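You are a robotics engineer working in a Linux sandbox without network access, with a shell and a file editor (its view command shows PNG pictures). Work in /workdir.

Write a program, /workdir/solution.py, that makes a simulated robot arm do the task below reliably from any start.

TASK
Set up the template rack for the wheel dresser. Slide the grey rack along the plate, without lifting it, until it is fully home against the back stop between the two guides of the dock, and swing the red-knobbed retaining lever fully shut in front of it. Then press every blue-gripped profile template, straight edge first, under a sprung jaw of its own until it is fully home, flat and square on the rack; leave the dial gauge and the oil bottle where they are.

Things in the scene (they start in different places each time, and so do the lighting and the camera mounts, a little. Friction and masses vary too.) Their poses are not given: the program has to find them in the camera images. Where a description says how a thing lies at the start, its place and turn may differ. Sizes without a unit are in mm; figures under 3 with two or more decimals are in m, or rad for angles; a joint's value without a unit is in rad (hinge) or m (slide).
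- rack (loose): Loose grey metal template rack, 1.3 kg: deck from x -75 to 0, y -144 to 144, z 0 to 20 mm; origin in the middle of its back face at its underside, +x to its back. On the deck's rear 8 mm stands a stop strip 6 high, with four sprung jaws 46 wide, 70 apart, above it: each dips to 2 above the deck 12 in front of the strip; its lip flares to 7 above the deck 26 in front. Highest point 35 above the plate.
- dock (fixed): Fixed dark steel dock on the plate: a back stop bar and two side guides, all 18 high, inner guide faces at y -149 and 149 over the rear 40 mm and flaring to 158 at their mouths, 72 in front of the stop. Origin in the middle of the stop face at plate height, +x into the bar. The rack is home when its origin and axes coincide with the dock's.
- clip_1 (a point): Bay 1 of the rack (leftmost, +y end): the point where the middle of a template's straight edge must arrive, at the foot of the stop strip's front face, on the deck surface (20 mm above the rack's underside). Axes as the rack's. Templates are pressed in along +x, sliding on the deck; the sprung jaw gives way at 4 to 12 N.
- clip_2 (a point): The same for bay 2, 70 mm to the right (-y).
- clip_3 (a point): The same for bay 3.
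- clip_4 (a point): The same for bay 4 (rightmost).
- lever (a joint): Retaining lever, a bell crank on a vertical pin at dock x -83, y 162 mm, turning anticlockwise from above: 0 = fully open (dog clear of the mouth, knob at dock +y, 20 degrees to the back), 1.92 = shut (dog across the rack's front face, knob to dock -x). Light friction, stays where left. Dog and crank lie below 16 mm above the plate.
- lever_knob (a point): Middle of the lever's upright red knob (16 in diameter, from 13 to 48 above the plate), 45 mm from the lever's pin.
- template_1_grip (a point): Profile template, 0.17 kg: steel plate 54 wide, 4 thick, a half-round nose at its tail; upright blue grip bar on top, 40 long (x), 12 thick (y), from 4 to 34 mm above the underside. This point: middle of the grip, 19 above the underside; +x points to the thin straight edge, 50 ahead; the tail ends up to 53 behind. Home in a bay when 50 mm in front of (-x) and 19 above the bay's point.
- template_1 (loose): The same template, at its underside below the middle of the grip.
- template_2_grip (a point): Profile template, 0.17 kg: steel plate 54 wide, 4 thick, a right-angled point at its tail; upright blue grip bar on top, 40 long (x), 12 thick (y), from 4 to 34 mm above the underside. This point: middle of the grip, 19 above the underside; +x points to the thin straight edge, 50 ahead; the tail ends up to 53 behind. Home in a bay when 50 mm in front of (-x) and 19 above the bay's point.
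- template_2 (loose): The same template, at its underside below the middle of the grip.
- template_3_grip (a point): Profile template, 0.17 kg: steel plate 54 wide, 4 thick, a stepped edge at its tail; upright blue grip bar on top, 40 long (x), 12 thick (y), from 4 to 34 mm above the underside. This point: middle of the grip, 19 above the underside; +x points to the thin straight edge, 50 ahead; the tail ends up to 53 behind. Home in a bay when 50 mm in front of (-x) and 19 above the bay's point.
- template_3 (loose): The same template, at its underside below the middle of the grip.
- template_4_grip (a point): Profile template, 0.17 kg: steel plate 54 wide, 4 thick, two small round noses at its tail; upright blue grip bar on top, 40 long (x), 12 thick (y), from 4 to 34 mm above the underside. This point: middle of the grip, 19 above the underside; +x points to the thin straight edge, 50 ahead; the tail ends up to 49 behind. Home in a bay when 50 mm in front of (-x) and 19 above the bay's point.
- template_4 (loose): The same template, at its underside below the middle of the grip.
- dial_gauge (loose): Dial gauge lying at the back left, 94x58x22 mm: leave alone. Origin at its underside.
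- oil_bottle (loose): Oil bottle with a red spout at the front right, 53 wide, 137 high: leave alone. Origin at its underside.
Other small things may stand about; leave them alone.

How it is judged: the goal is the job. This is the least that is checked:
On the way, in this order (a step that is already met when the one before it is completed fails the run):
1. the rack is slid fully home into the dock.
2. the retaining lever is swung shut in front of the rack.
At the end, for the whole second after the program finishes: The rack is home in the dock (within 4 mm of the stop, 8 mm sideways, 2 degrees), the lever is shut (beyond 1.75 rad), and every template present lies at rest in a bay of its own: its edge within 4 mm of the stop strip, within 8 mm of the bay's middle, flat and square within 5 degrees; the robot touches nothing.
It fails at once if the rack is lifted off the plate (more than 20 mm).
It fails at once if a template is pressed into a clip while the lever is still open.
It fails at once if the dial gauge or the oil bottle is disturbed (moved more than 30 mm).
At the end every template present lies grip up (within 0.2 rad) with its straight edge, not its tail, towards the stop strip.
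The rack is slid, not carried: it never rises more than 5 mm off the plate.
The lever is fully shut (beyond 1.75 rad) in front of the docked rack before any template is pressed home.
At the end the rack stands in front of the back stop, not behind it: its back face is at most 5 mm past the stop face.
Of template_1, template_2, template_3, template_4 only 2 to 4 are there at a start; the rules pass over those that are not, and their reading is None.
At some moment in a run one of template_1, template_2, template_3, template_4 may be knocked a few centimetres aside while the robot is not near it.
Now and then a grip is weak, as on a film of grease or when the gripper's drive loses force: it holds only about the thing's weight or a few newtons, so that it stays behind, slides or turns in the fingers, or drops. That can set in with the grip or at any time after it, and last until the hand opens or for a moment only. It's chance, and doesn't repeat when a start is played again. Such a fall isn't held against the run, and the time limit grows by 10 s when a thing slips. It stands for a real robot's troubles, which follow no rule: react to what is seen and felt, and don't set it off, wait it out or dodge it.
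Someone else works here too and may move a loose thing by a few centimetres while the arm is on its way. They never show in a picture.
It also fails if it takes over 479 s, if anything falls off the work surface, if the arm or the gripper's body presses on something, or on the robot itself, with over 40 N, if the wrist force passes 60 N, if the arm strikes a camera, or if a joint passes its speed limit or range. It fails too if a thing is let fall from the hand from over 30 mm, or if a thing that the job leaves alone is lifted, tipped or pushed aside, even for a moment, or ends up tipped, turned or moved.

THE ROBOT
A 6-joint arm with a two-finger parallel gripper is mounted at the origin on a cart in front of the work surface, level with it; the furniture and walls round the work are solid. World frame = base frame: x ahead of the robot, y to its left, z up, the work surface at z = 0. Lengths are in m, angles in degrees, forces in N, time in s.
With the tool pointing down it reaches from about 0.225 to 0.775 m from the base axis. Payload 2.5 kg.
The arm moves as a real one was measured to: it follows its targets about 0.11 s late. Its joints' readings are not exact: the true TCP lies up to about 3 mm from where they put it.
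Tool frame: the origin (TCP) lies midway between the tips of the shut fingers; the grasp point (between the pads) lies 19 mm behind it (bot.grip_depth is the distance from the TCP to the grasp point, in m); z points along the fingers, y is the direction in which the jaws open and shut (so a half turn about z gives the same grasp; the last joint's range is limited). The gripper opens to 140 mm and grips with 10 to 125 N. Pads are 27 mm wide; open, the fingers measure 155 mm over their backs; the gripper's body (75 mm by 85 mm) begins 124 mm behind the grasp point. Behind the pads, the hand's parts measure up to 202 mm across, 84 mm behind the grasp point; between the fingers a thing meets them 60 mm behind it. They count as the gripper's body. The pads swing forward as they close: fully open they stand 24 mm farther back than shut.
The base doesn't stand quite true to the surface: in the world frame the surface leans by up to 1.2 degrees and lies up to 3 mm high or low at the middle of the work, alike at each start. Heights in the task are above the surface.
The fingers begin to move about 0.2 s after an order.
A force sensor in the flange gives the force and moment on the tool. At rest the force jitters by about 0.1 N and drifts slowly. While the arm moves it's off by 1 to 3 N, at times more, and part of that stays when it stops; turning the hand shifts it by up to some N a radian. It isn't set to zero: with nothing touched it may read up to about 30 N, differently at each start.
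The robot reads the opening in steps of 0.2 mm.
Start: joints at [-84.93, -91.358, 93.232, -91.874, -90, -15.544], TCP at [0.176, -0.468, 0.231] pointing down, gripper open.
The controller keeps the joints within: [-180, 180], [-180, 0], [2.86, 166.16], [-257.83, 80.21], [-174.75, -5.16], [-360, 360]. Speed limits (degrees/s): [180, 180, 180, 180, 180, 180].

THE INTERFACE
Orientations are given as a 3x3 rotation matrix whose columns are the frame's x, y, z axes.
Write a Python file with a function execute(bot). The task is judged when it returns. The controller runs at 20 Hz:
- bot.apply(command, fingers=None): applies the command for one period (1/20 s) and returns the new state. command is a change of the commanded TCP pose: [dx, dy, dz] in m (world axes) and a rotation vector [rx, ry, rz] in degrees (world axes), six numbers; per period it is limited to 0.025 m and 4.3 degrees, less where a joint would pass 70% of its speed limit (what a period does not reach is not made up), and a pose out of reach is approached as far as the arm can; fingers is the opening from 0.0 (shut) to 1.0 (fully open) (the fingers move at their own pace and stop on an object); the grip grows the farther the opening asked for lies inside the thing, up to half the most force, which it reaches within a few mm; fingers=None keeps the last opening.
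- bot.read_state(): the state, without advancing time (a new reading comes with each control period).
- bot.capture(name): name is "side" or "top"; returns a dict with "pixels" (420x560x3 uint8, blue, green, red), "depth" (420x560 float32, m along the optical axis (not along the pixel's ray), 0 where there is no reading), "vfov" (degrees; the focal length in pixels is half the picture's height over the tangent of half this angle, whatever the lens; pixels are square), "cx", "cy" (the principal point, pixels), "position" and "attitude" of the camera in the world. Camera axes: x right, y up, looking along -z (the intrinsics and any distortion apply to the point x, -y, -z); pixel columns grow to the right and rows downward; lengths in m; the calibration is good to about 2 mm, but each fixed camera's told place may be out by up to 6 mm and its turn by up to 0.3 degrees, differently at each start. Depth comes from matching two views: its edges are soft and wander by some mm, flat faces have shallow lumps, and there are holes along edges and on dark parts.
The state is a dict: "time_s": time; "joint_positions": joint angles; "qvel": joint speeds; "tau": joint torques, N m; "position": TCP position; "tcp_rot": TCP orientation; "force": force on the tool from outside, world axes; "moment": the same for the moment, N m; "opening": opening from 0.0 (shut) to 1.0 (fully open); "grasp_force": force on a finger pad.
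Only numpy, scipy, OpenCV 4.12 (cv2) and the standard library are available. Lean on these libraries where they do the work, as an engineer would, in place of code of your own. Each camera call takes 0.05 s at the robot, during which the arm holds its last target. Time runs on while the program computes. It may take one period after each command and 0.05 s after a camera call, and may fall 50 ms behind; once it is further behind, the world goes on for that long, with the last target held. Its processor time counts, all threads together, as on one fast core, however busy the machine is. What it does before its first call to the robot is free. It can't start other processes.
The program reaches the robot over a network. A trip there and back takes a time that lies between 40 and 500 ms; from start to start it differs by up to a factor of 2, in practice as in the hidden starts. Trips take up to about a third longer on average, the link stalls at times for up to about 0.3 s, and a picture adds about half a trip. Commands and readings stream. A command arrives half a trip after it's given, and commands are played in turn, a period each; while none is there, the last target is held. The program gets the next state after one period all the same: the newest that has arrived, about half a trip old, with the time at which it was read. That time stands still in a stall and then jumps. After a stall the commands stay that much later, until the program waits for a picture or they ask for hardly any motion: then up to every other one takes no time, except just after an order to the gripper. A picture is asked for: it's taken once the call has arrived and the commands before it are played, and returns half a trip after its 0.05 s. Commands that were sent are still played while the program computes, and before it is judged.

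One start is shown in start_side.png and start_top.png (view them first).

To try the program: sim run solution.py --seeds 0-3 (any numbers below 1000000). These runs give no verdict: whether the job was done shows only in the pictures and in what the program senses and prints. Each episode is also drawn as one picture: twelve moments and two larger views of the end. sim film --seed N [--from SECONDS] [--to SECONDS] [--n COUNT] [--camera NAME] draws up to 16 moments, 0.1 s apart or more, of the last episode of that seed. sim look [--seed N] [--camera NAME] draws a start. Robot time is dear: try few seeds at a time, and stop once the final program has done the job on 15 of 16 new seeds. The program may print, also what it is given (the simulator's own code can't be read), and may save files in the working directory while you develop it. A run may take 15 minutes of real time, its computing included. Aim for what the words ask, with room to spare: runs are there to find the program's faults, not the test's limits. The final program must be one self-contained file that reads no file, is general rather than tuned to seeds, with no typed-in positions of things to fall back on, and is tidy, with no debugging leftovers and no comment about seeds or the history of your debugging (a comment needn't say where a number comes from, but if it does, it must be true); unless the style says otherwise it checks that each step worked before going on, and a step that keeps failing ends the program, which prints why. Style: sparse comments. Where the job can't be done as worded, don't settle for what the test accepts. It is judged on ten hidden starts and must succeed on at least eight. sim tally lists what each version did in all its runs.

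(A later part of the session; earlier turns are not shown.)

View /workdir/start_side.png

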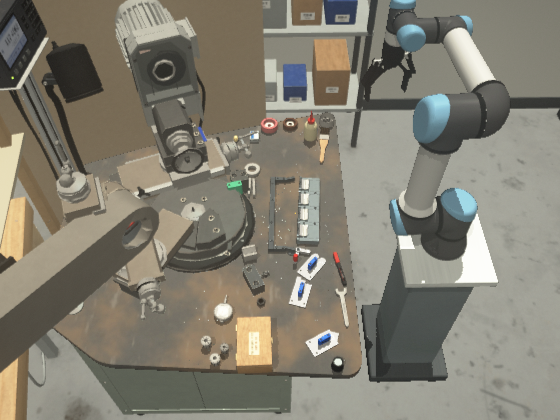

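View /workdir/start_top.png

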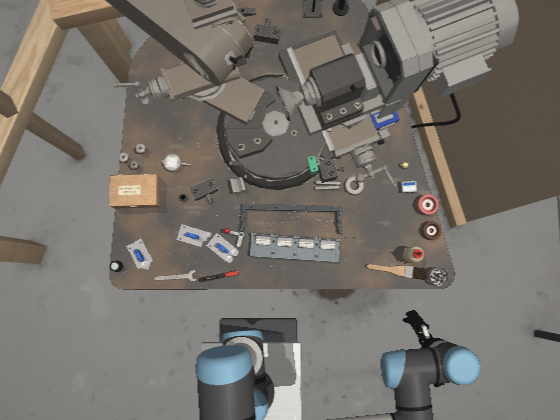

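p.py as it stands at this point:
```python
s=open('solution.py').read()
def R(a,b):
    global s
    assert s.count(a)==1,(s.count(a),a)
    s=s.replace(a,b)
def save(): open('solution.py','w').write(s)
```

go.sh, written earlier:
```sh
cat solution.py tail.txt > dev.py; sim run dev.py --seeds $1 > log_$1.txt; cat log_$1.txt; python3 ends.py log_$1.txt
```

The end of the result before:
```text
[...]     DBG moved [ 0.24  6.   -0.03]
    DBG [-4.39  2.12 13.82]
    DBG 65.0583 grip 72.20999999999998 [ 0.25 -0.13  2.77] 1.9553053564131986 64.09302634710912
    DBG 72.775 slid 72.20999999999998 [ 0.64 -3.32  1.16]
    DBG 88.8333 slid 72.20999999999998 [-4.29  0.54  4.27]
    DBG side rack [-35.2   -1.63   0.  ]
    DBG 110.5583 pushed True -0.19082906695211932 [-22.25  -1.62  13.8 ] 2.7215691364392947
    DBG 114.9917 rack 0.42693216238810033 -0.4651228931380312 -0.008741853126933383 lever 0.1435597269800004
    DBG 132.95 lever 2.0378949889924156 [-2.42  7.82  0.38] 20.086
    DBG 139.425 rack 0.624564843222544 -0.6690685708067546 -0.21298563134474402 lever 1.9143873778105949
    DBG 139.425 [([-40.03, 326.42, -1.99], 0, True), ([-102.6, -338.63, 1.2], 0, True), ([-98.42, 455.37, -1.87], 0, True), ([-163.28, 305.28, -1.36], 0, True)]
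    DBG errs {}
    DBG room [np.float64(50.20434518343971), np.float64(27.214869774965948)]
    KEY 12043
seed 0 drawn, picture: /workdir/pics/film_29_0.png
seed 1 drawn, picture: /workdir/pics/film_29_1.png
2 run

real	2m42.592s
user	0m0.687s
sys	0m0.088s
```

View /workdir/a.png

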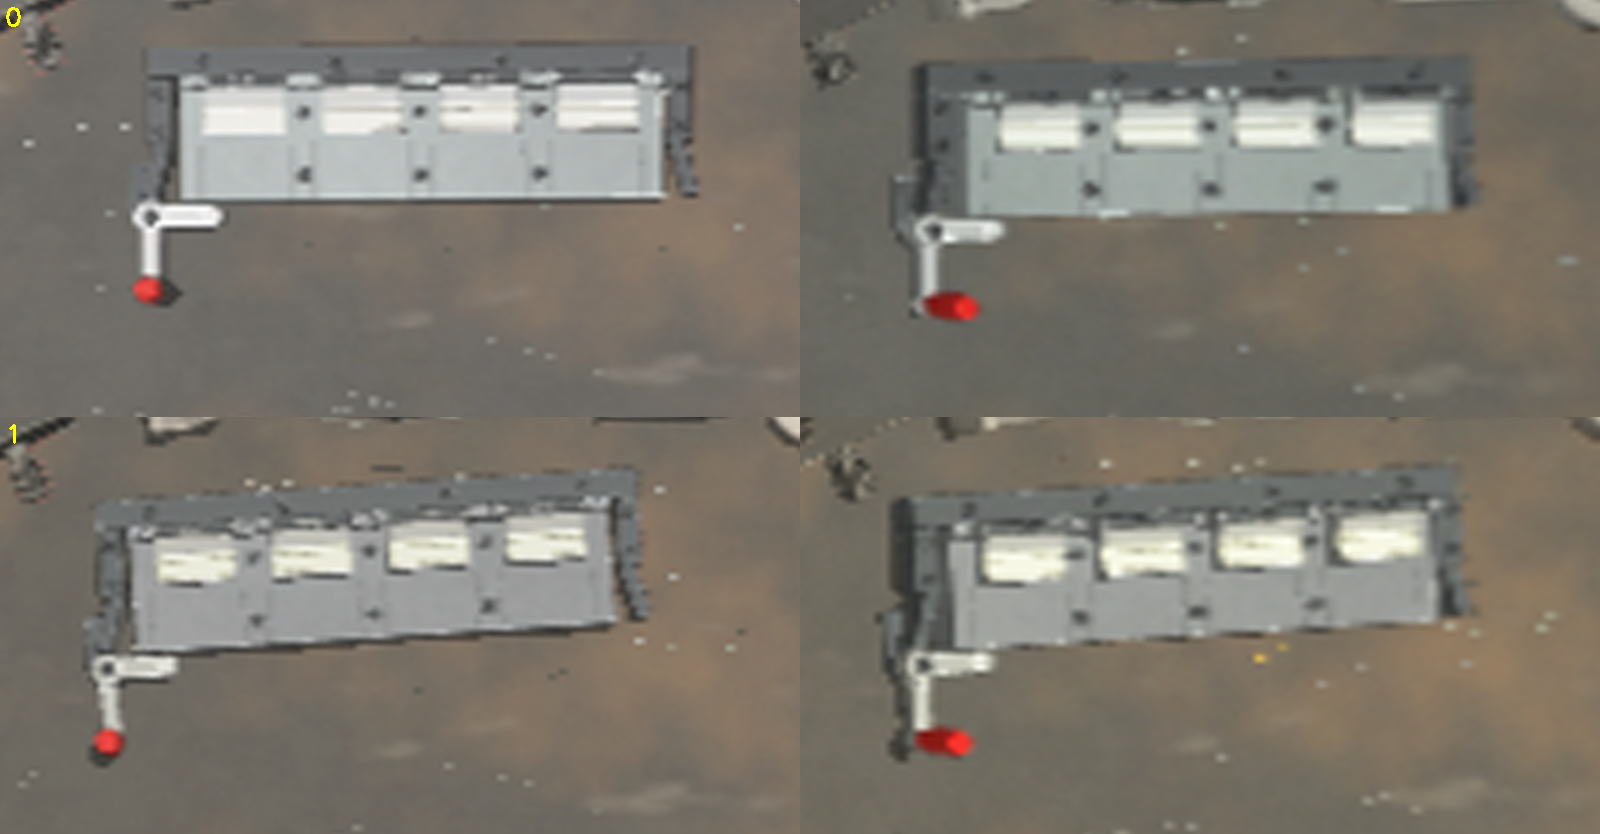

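```bash
cd /workdir; python3 - <<'E'
from p import *
R("self.choose_bay(template, loose, entered))","self.choose_bay(template, loose, entered), others)")
R("abs(short) < 3","abs(short) < 5")
R("SEATED_X + 7","SEATED_X + 8")
save()
E
time bash go.sh 0-1
```

View /workdir/a.png

```text
seed 0: ran (314.67 s, 4.23 s of it while the program computed)
  peaks (forces smoothed over 0.04 s; joint_speed as a share of its limit): {'wrist_N': 35.3, 'joint_speed': 0.51}; upsets: ['template_1 knocked at 46.3 s']
  printed:
    DBG cam dock [595. -91.   0.] pin [-84.09 161.15] 4
    DBG 41.6583 plate 4.098269797392625 [[ -13.61  135.29]
     [ -13.61 -133.34]] [[ -18.64  143.32]
     [ -22.32 -141.22]]
    DBG dock [593.14 -91.67   0.01] offset [-2.87 -0.91]
    DBG 45.45 rack -93.35207150237159 -30.47952447265111 -4.593941192364507 lever 0.17646136994808792
    DBG moved [-0.37  5.99 -0.01]
    DBG [ 0.28  2.33 14.25]
    DBG 54.4917 grip 72.20999999999998 [ 4.29 -0.74  1.41] 2.1265705472243734 63.6064145993862
    DBG 61.1167 slid 72.20999999999998 [ 1.89 -5.78  2.47]
    DBG 73.4583 slid 72.20999999999998 [-5.92 -1.33  7.75]
    DBG side rack [-32.13   1.09   0.03]
    DBG 92.7083 pushed True -0.35416061228566775 [-26.05  -0.64  14.47] 2.5964376087287024
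    DBG 96.4583 rack 0.5871309729247883 -1.7946952923739328 -0.5863053717941038 lever 0.17672777904615788
    DBG 116.0333 lever 1.9927853357706642 [17.91 10.82 -0.67] 20.086
    DBG 121.7917 rack 0.5810231694079483 -1.812795584540566 -0.5878475017293455 lever 1.904299905844356
    DBG 121.7917 [([-48.9, 345.85, 0.08], 0, True), ([-115.81, 422.61, -0.54], 0, True), ([-146.4, -341.27, 2.53], 0, True), ([-153.43, 322.5, 2.24], 0, True)]
    DBG errs {}
    DBG room [np.float64(37.19850499317508), np.float64(22.90856228030443)]
    DBG fresh 0 154 225
    DBG 135.125 steel 3.1240035014256637 5.124003501425664 9.628 [-0.96  0.38  2.27] 60.93295097351074
    DBG 146.1167 deck True 25.65896530989707 [-1.17  0.89  7.26]
    DBG 156.3833 press 2 True -0.38772224991868853 [-24.83   1.09  17.75] 2.533972393246272 9.628
    DBG 160.95 [([-59.31, -35.25, 3.11], 19, False), ([-115.81, 422.62, -0.54], 0, True), ([-146.43, -341.26, 2.53], 0, True), ([-153.39, 322.52, 2.24], 0, True)]
    DBG errs {2: [-1.4, -0.22, -0.03]}
    DBG room [np.float64(100.0), np.float64(100.0)]
    DBG fresh 0 97 139
    DBG 173.55 steel 3.1704028462285905 5.1704028462285905 9.628 [-0.51  0.25  3.38] 61.058868169784546
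    DBG 185.625 deck True 25.597145200305512 [-1.98  0.4   7.74]
    DBG 195.4167 press 1 True 0.024417496299300012 [-25.83   0.36  17.05] 2.498999262270337 9.628
    DBG 201.0333 [([-58.52, 34.93, -3.13], 19, False), ([-59.37, -35.28, 3.11], 19, False), ([-115.8, 422.6, -0.54], 0, True), ([-146.4, -341.27, 2.53], 0, True)]
    DBG errs {1: [-0.62, -0.08, 0.01], 2: [-1.47, -0.24, -0.03]}
    DBG room [np.float64(12.093941207655), np.float64(16.230437860144207)]
    DBG fresh 0 244 246
    DBG 212.5167 steel 4.0452064890667785 6.0452064890667785 9.628 [0.32 1.11 2.63] 60.98598003387451
    DBG 222.825 deck True 30.508740655569277 [-3.88  1.94 10.34]
    235 s, seat the templates: the template slipped in the fingers
    DBG 238.6167 [([-58.56, 34.92, -3.13], 19, False), ([-59.32, -35.27, 3.11], 19, False), ([-115.84, 422.62, -0.54], 0, True), ([-155.27, -1.29, 1.57], 0, True)]
    DBG errs {1: [-0.66, -0.09, 0.01], 2: [-1.41, -0.24, -0.03]}
    DBG room [np.float64(38.18726242831255), np.float64(61.94968539988477)]
    DBG fresh 0 131 131
    DBG 249.1833 steel 3.4649643025970853 5.464964302597085 9.628 [-1.23  0.76  4.46] 61.05496644973755
    DBG 259.675 deck True 25.828126737897612 [-1.29  0.75  7.41]
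    DBG 269.675 press 3 True -1.3317787742521574 [-24.67   2.63  16.85] 2.513335620769104 9.628
    DBG 275.1083 [([-58.52, 34.92, -3.13], 19, False), ([-59.33, -35.27, 3.11], 19, False), ([-59.09, -105.97, -3.14], 18, False), ([-115.81, 422.62, -0.54], 0, True)]
    DBG errs {1: [-0.62, -0.09, 0.01], 2: [-1.42, -0.23, -0.03], 3: [-1.28, -0.82, 0.0]}
    DBG room [np.float64(66.73070932244016), np.float64(49.840539471168775)]
    DBG fresh 0 75 157
    DBG 287.55 steel 3.1063504074129664 5.106350407412966 9.628 [-0.86  1.06  3.76] 61.017136573791504
    DBG 298.275 deck True 25.446531470106265 [-1.78  0.93  7.36]
    DBG 308.2917 press 0 True -0.7759367834910762 [-24.7   -0.18  18.47] 2.529847904663764 9.628
    DBG 312.8833 [([-58.53, 104.94, -3.14], 20, False), ([-58.52, 34.93, -3.13], 19, False), ([-59.34, -35.25, 3.11], 19, False), ([-59.06, -105.97, -3.14], 18, False)]
    DBG errs {0: [-0.53, -0.06, 0.01], 1: [-0.62, -0.08, 0.01], 2: [-1.43, -0.21, -0.03], 3: [-1.25, -0.82, 0.0]}
    Done: rack home, lever shut, 4 templates seated
    KEY 14485
seed 1: ran (399.53 s, 4.47 s of it while the program computed)
  peaks (forces smoothed over 0.04 s; joint_speed as a share of its limit): {'wrist_N': 35.91, 'joint_speed': 0.56}; upsets: ['template_3 knocked at 40.0 s']
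  printed:
    DBG cam dock [581.   -59.     0.06] pin [-82.23 160.39] 4
    DBG 49.975 plate 4.058692892199496 [[ -13.48  134.95]
     [ -13.48 -133.49]] [[ -20.29  142.95]
     [ -20.71 -141.47]]
    DBG dock [588.06 -69.21   0.06] offset [ 5.96 -8.8 ]
    DBG 54.4333 rack -92.26010489407024 -28.89175290121347 -1.490121717885164 lever 0.14326446974063467
    DBG moved [ 0.26  5.99 -0.02]
    DBG [-4.3   1.55 13.44]
    DBG 63.975 grip 72.20999999999998 [ 0.6  -0.92 -0.17] 2.10364743910567 63.86776730243582
    DBG 71.4417 slid 72.20999999999998 [ 0.32 -3.22 -1.29]
    DBG 87.9917 slid 72.20999999999998 [-4.23 -0.1   2.96]
    DBG side rack [-34.98   2.41   0.  ]
    DBG 109.35 pushed True -0.2198581675381348 [-24.34  -2.34  12.74] 2.6660703987722707
    DBG 113.6833 rack 0.42674449228638744 -0.5081434638294917 0.0012841040983214442 lever 0.14343320354867561
    DBG 131.5417 lever 2.037329444330286 [-1.51  7.5   0.43] 20.086
    DBG 137.8583 rack 0.6530005768605591 -0.7010462319541991 -0.21278137634395816 lever 1.9148379664346358
    DBG 137.8583 [([-40.03, 326.42, -1.99], 0, True), ([-102.6, -338.57, 1.2], 0, True), ([-98.42, 455.4, -1.87], 0, True), ([-163.3, 305.33, -1.36], 0, True)]
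    DBG errs {}
    DBG room [np.float64(50.27554331413869), np.float64(23.368416111301052)]
    DBG fresh 0 104 111
    DBG 151.2833 steel 2.9771680239888196 4.97716802398882 9.628 [ 0.05 -0.67  2.91] 61.05327844619751
    DBG 162.4667 deck True 28.286661250762638 [-2.74  1.19 11.13]
    178 s, seat the templates: the template slipped in the fingers
    DBG 181.9833 [([-102.6, -338.59, 1.2], 0, True), ([-98.42, 455.41, -1.87], 0, True), ([-154.0, 0.97, -1.58], 0, True), ([-163.31, 305.3, -1.36], 0, True)]
    DBG errs {}
    DBG room [np.float64(45.13569261687479), np.float64(95.00737985972815)]
    DBG fresh 0 123 130
    DBG 193.9833 steel 3.600107062626291 5.600107062626291 9.628 [-0.55  0.18  3.76] 61.06632471084595
    DBG 203.5417 deck True 30.02984090965221 [-4.14  0.82 12.54]
    218 s, seat the templates: the template slipped in the fingers
    DBG 221.8083 [([-102.6, -338.58, 1.2], 0, True), ([-98.42, 455.36, -1.87], 0, True), ([-154.27, -0.32, -1.59], 0, True), ([-163.28, 305.3, -1.36], 0, True)]
    DBG errs {}
    DBG room [np.float64(44.46068026973184), np.float64(91.6595890512965)]
    DBG fresh 0 120 123
    DBG 234.2333 steel 3.5787976423749033 5.578797642374903 9.628 [-0.9   0.38  3.87] 61.06017708778381
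    DBG 246.15 deck True 25.683279632434946 [-1.61  1.02  5.34]
    DBG 258.3333 press 2 True 0.31220676765454414 [-23.77   0.39  16.12] 2.539812254898708 9.628
    DBG 264.8583 [([-56.87, -34.15, 3.13], 20, False), ([-102.58, -338.57, 1.2], 0, True), ([-98.43, 455.35, -1.87], 0, True), ([-163.3, 305.29, -1.36], 0, True)]
    DBG errs {2: [1.13, 0.85, -0.01]}
    DBG room [np.float64(100.0), np.float64(100.0)]
    DBG fresh 0 136 137
    DBG 277.75 steel 3.2170290808580955 5.2170290808580955 9.628 [-1.25  0.36  4.72] 61.09618306159973
    DBG 289.8167 deck True 25.657889538524863 [-0.12  0.69  5.12]
    DBG 302.4083 press 1 True -1.2538514883598495 [-24.31  -0.2   17.1 ] 2.5085903005608774 9.628
    DBG 308.625 [([-56.9, -34.16, 3.13], 20, False), ([-57.45, 35.47, -3.14], 20, False), ([-102.59, -338.59, 1.2], 0, True), ([-98.44, 455.34, -1.87], 0, True)]
    DBG errs {2: [1.1, 0.84, -0.01], 1: [0.55, 0.47, 0.01]}
    DBG room [np.float64(68.387299289542), np.float64(29.063994548590514)]
    DBG fresh 0 131 138
    DBG 320.8 steel 4.206895349210544 6.206895349210544 9.628 [0.31 0.38 2.04] 60.99606156349182
    DBG 332.675 deck True 25.87699571871006 [-0.32  0.52  7.23]
    DBG 345.3417 press 3 True -1.416924994210902 [-24.22   1.19  17.24] 2.515227899774485 9.628
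    DBG 350.7 [([-57.21, -104.47, -3.14], 19, False), ([-56.84, -34.17, 3.13], 20, False), ([-57.45, 35.48, -3.14], 20, False), ([-98.43, 455.33, -1.87], 0, True)]
    DBG errs {3: [0.7, 0.59, 0.0], 2: [1.16, 0.83, -0.01], 1: [0.55, 0.48, 0.0]}
    DBG room [np.float64(69.53762434386981), np.float64(91.6311785590642)]
    DBG fresh 0 91 90
    DBG 364.9083 steel 2.971910039211904 4.971910039211904 9.628 [-0.34 -0.14  2.37] 61.028480529785156
    DBG 378.3417 deck True 25.397610030068336 [-3.07  0.56  9.89]
    DBG 391.25 press 0 True -1.6181014102560525 [-25.55  -1.72  18.82] 2.4912749694006187 9.628
    DBG 397.6833 [([-57.11, -104.49, -3.14], 19, False), ([-56.9, -34.15, 3.13], 20, False), ([-57.5, 35.47, -3.14], 20, False), ([-57.52, 105.51, 3.14], 20, False)]
    DBG errs {3: [0.8, 0.57, 0.0], 2: [1.1, 0.85, -0.01], 1: [0.5, 0.47, 0.0], 0: [0.48, 0.51, -0.0]}
    Done: rack home, lever shut, 4 templates seated
    KEY 12043
seed 0 drawn, picture: /workdir/pics/film_31_0.png
seed 1 drawn, picture: /workdir/pics/film_31_1.png
2 run

real	15m1.664s
user	0m0.781s
sys	0m2.259s
```

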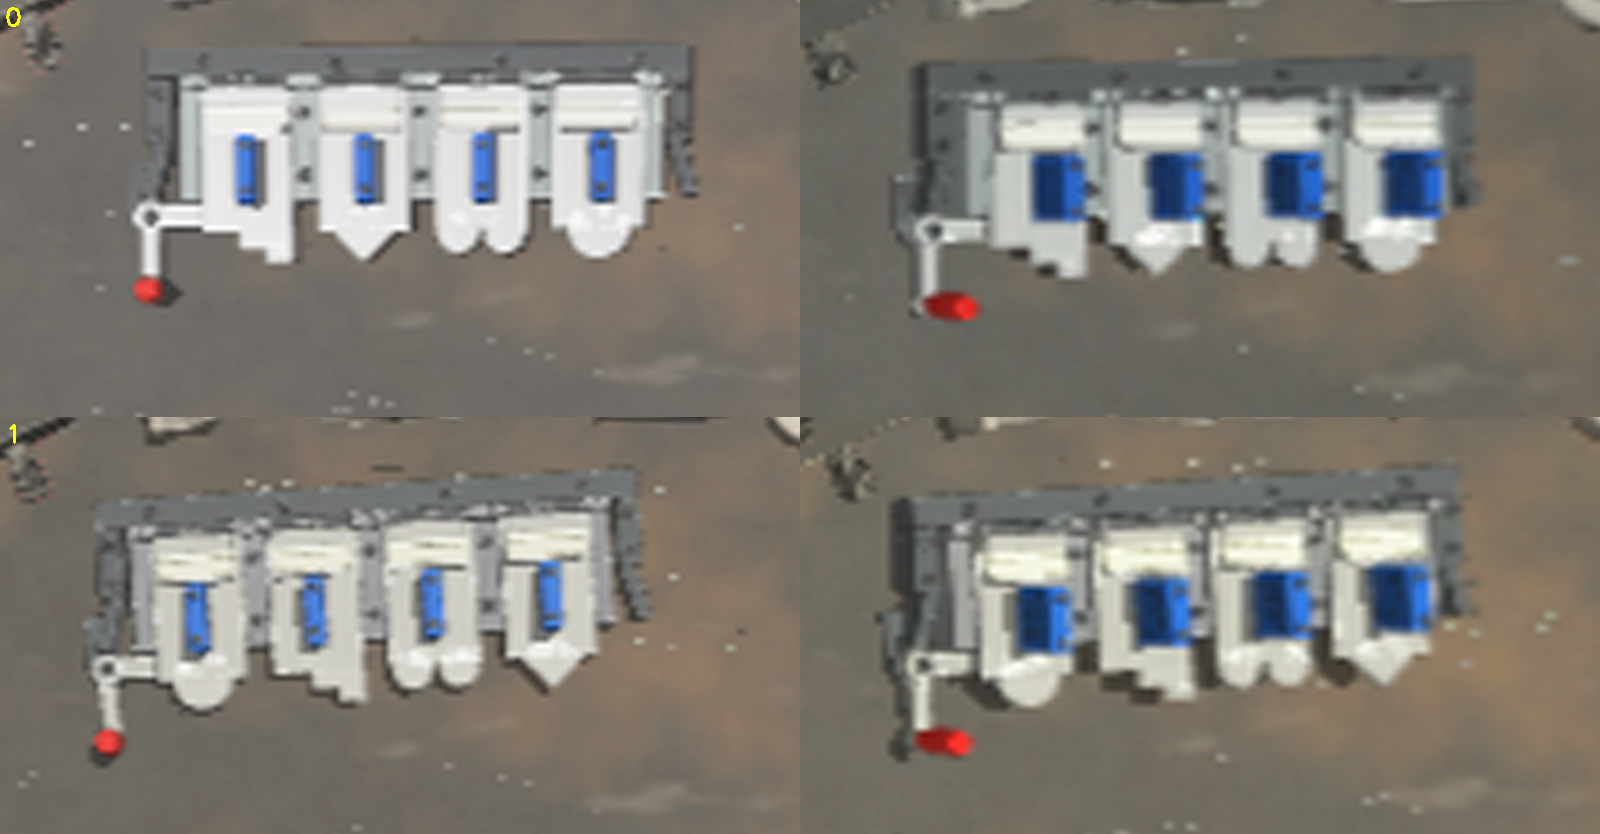

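```bash
cd /workdir; ls -l --time-style=full-iso dev.py data/r*.pkl pics/film_31* log_0-1.txt; python3 - <<'E'
import pickle,numpy as np
np.set_printoptions(precision=1,suppress=True,linewidth=200)
for k,ws in((14485,[(212,223)]),(12043,[(151,163),(194,204)])):
    S=np.array(pickle.load(open(f'data/r{k}.pkl','rb'))[1])*[1,1e3,1e3,1e3,1,1,1,140,1]
    for a,b in ws:
        m=S[(S[:,0]>a)&(S[:,0]<b)];print(k,a,m[:,8].min(),m[:,7].min(),m[:,7].max(), m[m[:,8]<55][:,[0,7,8]].T)
print(S[(S[:,0]>289)&(S[:,0]<304)][::6])
E
```

```text
-rw-r--r-- 1 agent agent 28970690 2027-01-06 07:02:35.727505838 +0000 data/r12043.pkl
-rw-r--r-- 1 agent agent 28820209 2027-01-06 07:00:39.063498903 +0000 data/r14485.pkl
-rw-r--r-- 1 agent agent    38485 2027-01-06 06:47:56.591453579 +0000 dev.py
-rw-r--r-- 1 agent agent     9476 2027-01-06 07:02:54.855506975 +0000 log_0-1.txt
-rw-r--r-- 1 agent agent   910681 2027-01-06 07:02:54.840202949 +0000 pics/film_31_0.png
-rw-r--r-- 1 agent agent   952266 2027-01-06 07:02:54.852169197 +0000 pics/film_31_1.png
14485 212 0.0 8.798 15.935999999999996 [[212.  212.1 212.1 212.2 212.2 212.3 214.8 214.9 214.9 214.9]
 [ 15.9  14.4  12.9  12.1  11.3  10.5  10.3  11.   11.3  11.5]
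 [  0.    0.    0.3   0.6  19.2  38.7  45.6  26.3  16.7  11. ]]
12043 151 14.717338979244232 9.129999999999997 11.453999999999999 [[151.  151.1 151.1 152.3]
 [ 11.3  11.3  10.5  11.5]
 [ 15.6  19.   38.4  14.7]]
12043 194 9.39911663532257 8.963999999999999 11.62 [[194.3 194.3 194.3 194.3 194.4 194.4 194.5 194.6 194.7 194.7]
 [ 10.8  11.3  11.5  11.6  11.6  11.6  11.6  11.6  11.6  11.6]
 [ 31.9  16.8  14.5  10.8  10.4  10.4  10.3  10.2   9.9   9.4]]
[[289.  497.  -40.3  30.4  -8.2  -5.4  -5.    9.6  60.8]
 [289.3 497.  -40.2  30.2  -8.2  -5.6  -4.8   9.6  60.8]
 [289.6 497.1 -40.3  29.7  -8.7  -5.3  -1.7   9.6  61.1]
 [289.8 497.3 -40.3  29.6  -9.   -5.2  -0.2   9.6  61.3]
 [290.2 497.5 -40.4  29.5 -10.6  -4.9   6.2   9.6  62. ]
 [290.5 497.6 -40.5  29.5  -9.4  -5.3   3.7   9.6  61.9]
 [290.7 497.1 -40.3  30.   -8.2  -5.3  -4.9   9.6  60.8]
 [291.1 498.5 -40.2  30.   -9.1  -5.5  -5.    9.6  60.8]
 [291.4 499.8 -40.1  30.   -8.9  -5.9  -5.2   9.6  60.8]
 [291.7 500.3 -40.   30.   -9.5  -6.   -5.5   9.6  60.8]
 [291.9 501.  -40.   30.   -9.4  -6.2  -5.5   9.6  60.8]
 [292.3 502.3 -39.9  30.   -8.9  -5.9  -5.    9.6  60.8]
 [292.6 503.3 -39.8  30.   -8.9  -5.5  -5.7   9.6  60.8]
 [292.8 503.9 -39.8  30.   -8.7  -5.4  -5.9   9.6  60.8]
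 [293.2 505.4 -39.7  30.   -8.5  -5.4  -5.4   9.6  60.8]
 [293.5 506.1 -39.7  30.   -8.6  -5.3  -5.8   9.6  60.8]
 [293.8 507.1 -39.6  30.   -8.9  -5.2  -5.6   9.6  60.8]
 [294.  508.1 -39.5  30.   -9.1  -5.4  -5.7   9.6  60.8]
 [294.4 508.9 -39.5  30.   -9.1  -5.1  -5.4   9.6  60.8]
 [294.6 510.  -39.4  29.9  -8.8  -5.6  -6.    9.6  60.8]
 [295.  510.9 -39.3  29.8 -10.1  -5.9  -6.6   9.6  60.8]
 [295.3 511.7 -39.3  29.8 -11.   -5.8  -5.8   9.6  60.9]
 [295.6 512.6 -39.3  29.8 -11.3  -6.   -5.6   9.6  60.9]
 [295.9 513.4 -39.2  29.8 -11.5  -5.8  -5.3   9.6  60.9]
 [296.2 514.1 -39.2  29.8 -11.9  -6.1  -4.4   9.6  60.9]
 [296.5 515.1 -39.1  29.8 -12.5  -5.9  -4.6   9.6  61. ]
 [296.7 515.5 -39.1  29.7 -12.5  -6.2  -3.9   9.6  61. ]
 [297.1 516.7 -39.   29.8 -10.   -5.9  -6.3   9.6  60.8]
 [297.4 517.5 -38.9  29.7 -10.6  -5.4  -6.4   9.6  60.8]
 [297.7 518.2 -38.9  29.8 -10.1  -5.9  -6.7   9.6  60.8]
 [298.  519.2 -38.8  29.7 -10.6  -5.8  -6.2   9.6  60.8]
 [298.3 519.8 -38.8  29.7 -10.2  -5.8  -6.1   9.6  60.8]
 [298.6 520.7 -38.7  29.7 -10.3  -6.3  -6.6   9.6  60.8]
 [298.8 521.4 -38.7  29.7 -10.2  -6.3  -6.2   9.6  60.8]
 [299.1 522.1 -38.6  29.7 -10.3  -5.5  -6.3   9.6  60.8]
 [299.4 523.  -38.6  29.7 -10.3  -5.5  -6.3   9.6  60.8]
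 [299.7 523.6 -38.5  29.7 -10.9  -5.8  -6.2   9.6  60.8]
 [300.1 524.5 -38.5  29.7 -10.9  -6.2  -6.1   9.6  60.8]
 [300.4 525.4 -38.4  29.7 -10.4  -5.9  -6.3   9.6  60.8]
 [300.7 526.3 -38.4  29.7 -10.8  -5.8  -5.8   9.6  60.8]
 [301.  527.1 -38.3  29.7 -10.2  -5.1  -5.8   9.6  60.8]
 [301.2 527.8 -38.3  29.7 -10.6  -4.9  -5.6   9.6  60.8]
 [301.6 528.8 -38.2  29.7 -13.4  -5.6  -3.7   9.6  61.1]
 [301.9 529.  -38.3  29.7 -20.   -5.5   1.4   9.6  61.6]
 [302.2 529.2 -38.3  29.7 -26.   -6.    6.2   9.6  62.2]
 [302.4 529.3 -38.3  29.7 -32.9  -5.8  12.    9.6  62.8]
 [302.8 529.4 -38.3  29.7 -35.2  -6.   13.6   9.6  63. ]
 [303.  529.4 -38.3  29.7 -36.6  -6.2  14.9   9.6  63.1]
 [303.3 529.  -38.4  29.7 -14.7  -6.2  -5.1   9.6  61. ]
 [303.7 528.9 -38.4  30.   -9.   -5.8  -4.9  32.    0. ]
 [304.  528.9 -38.4  30.1  -8.9  -5.7  -4.7  32.    0. ]]
```

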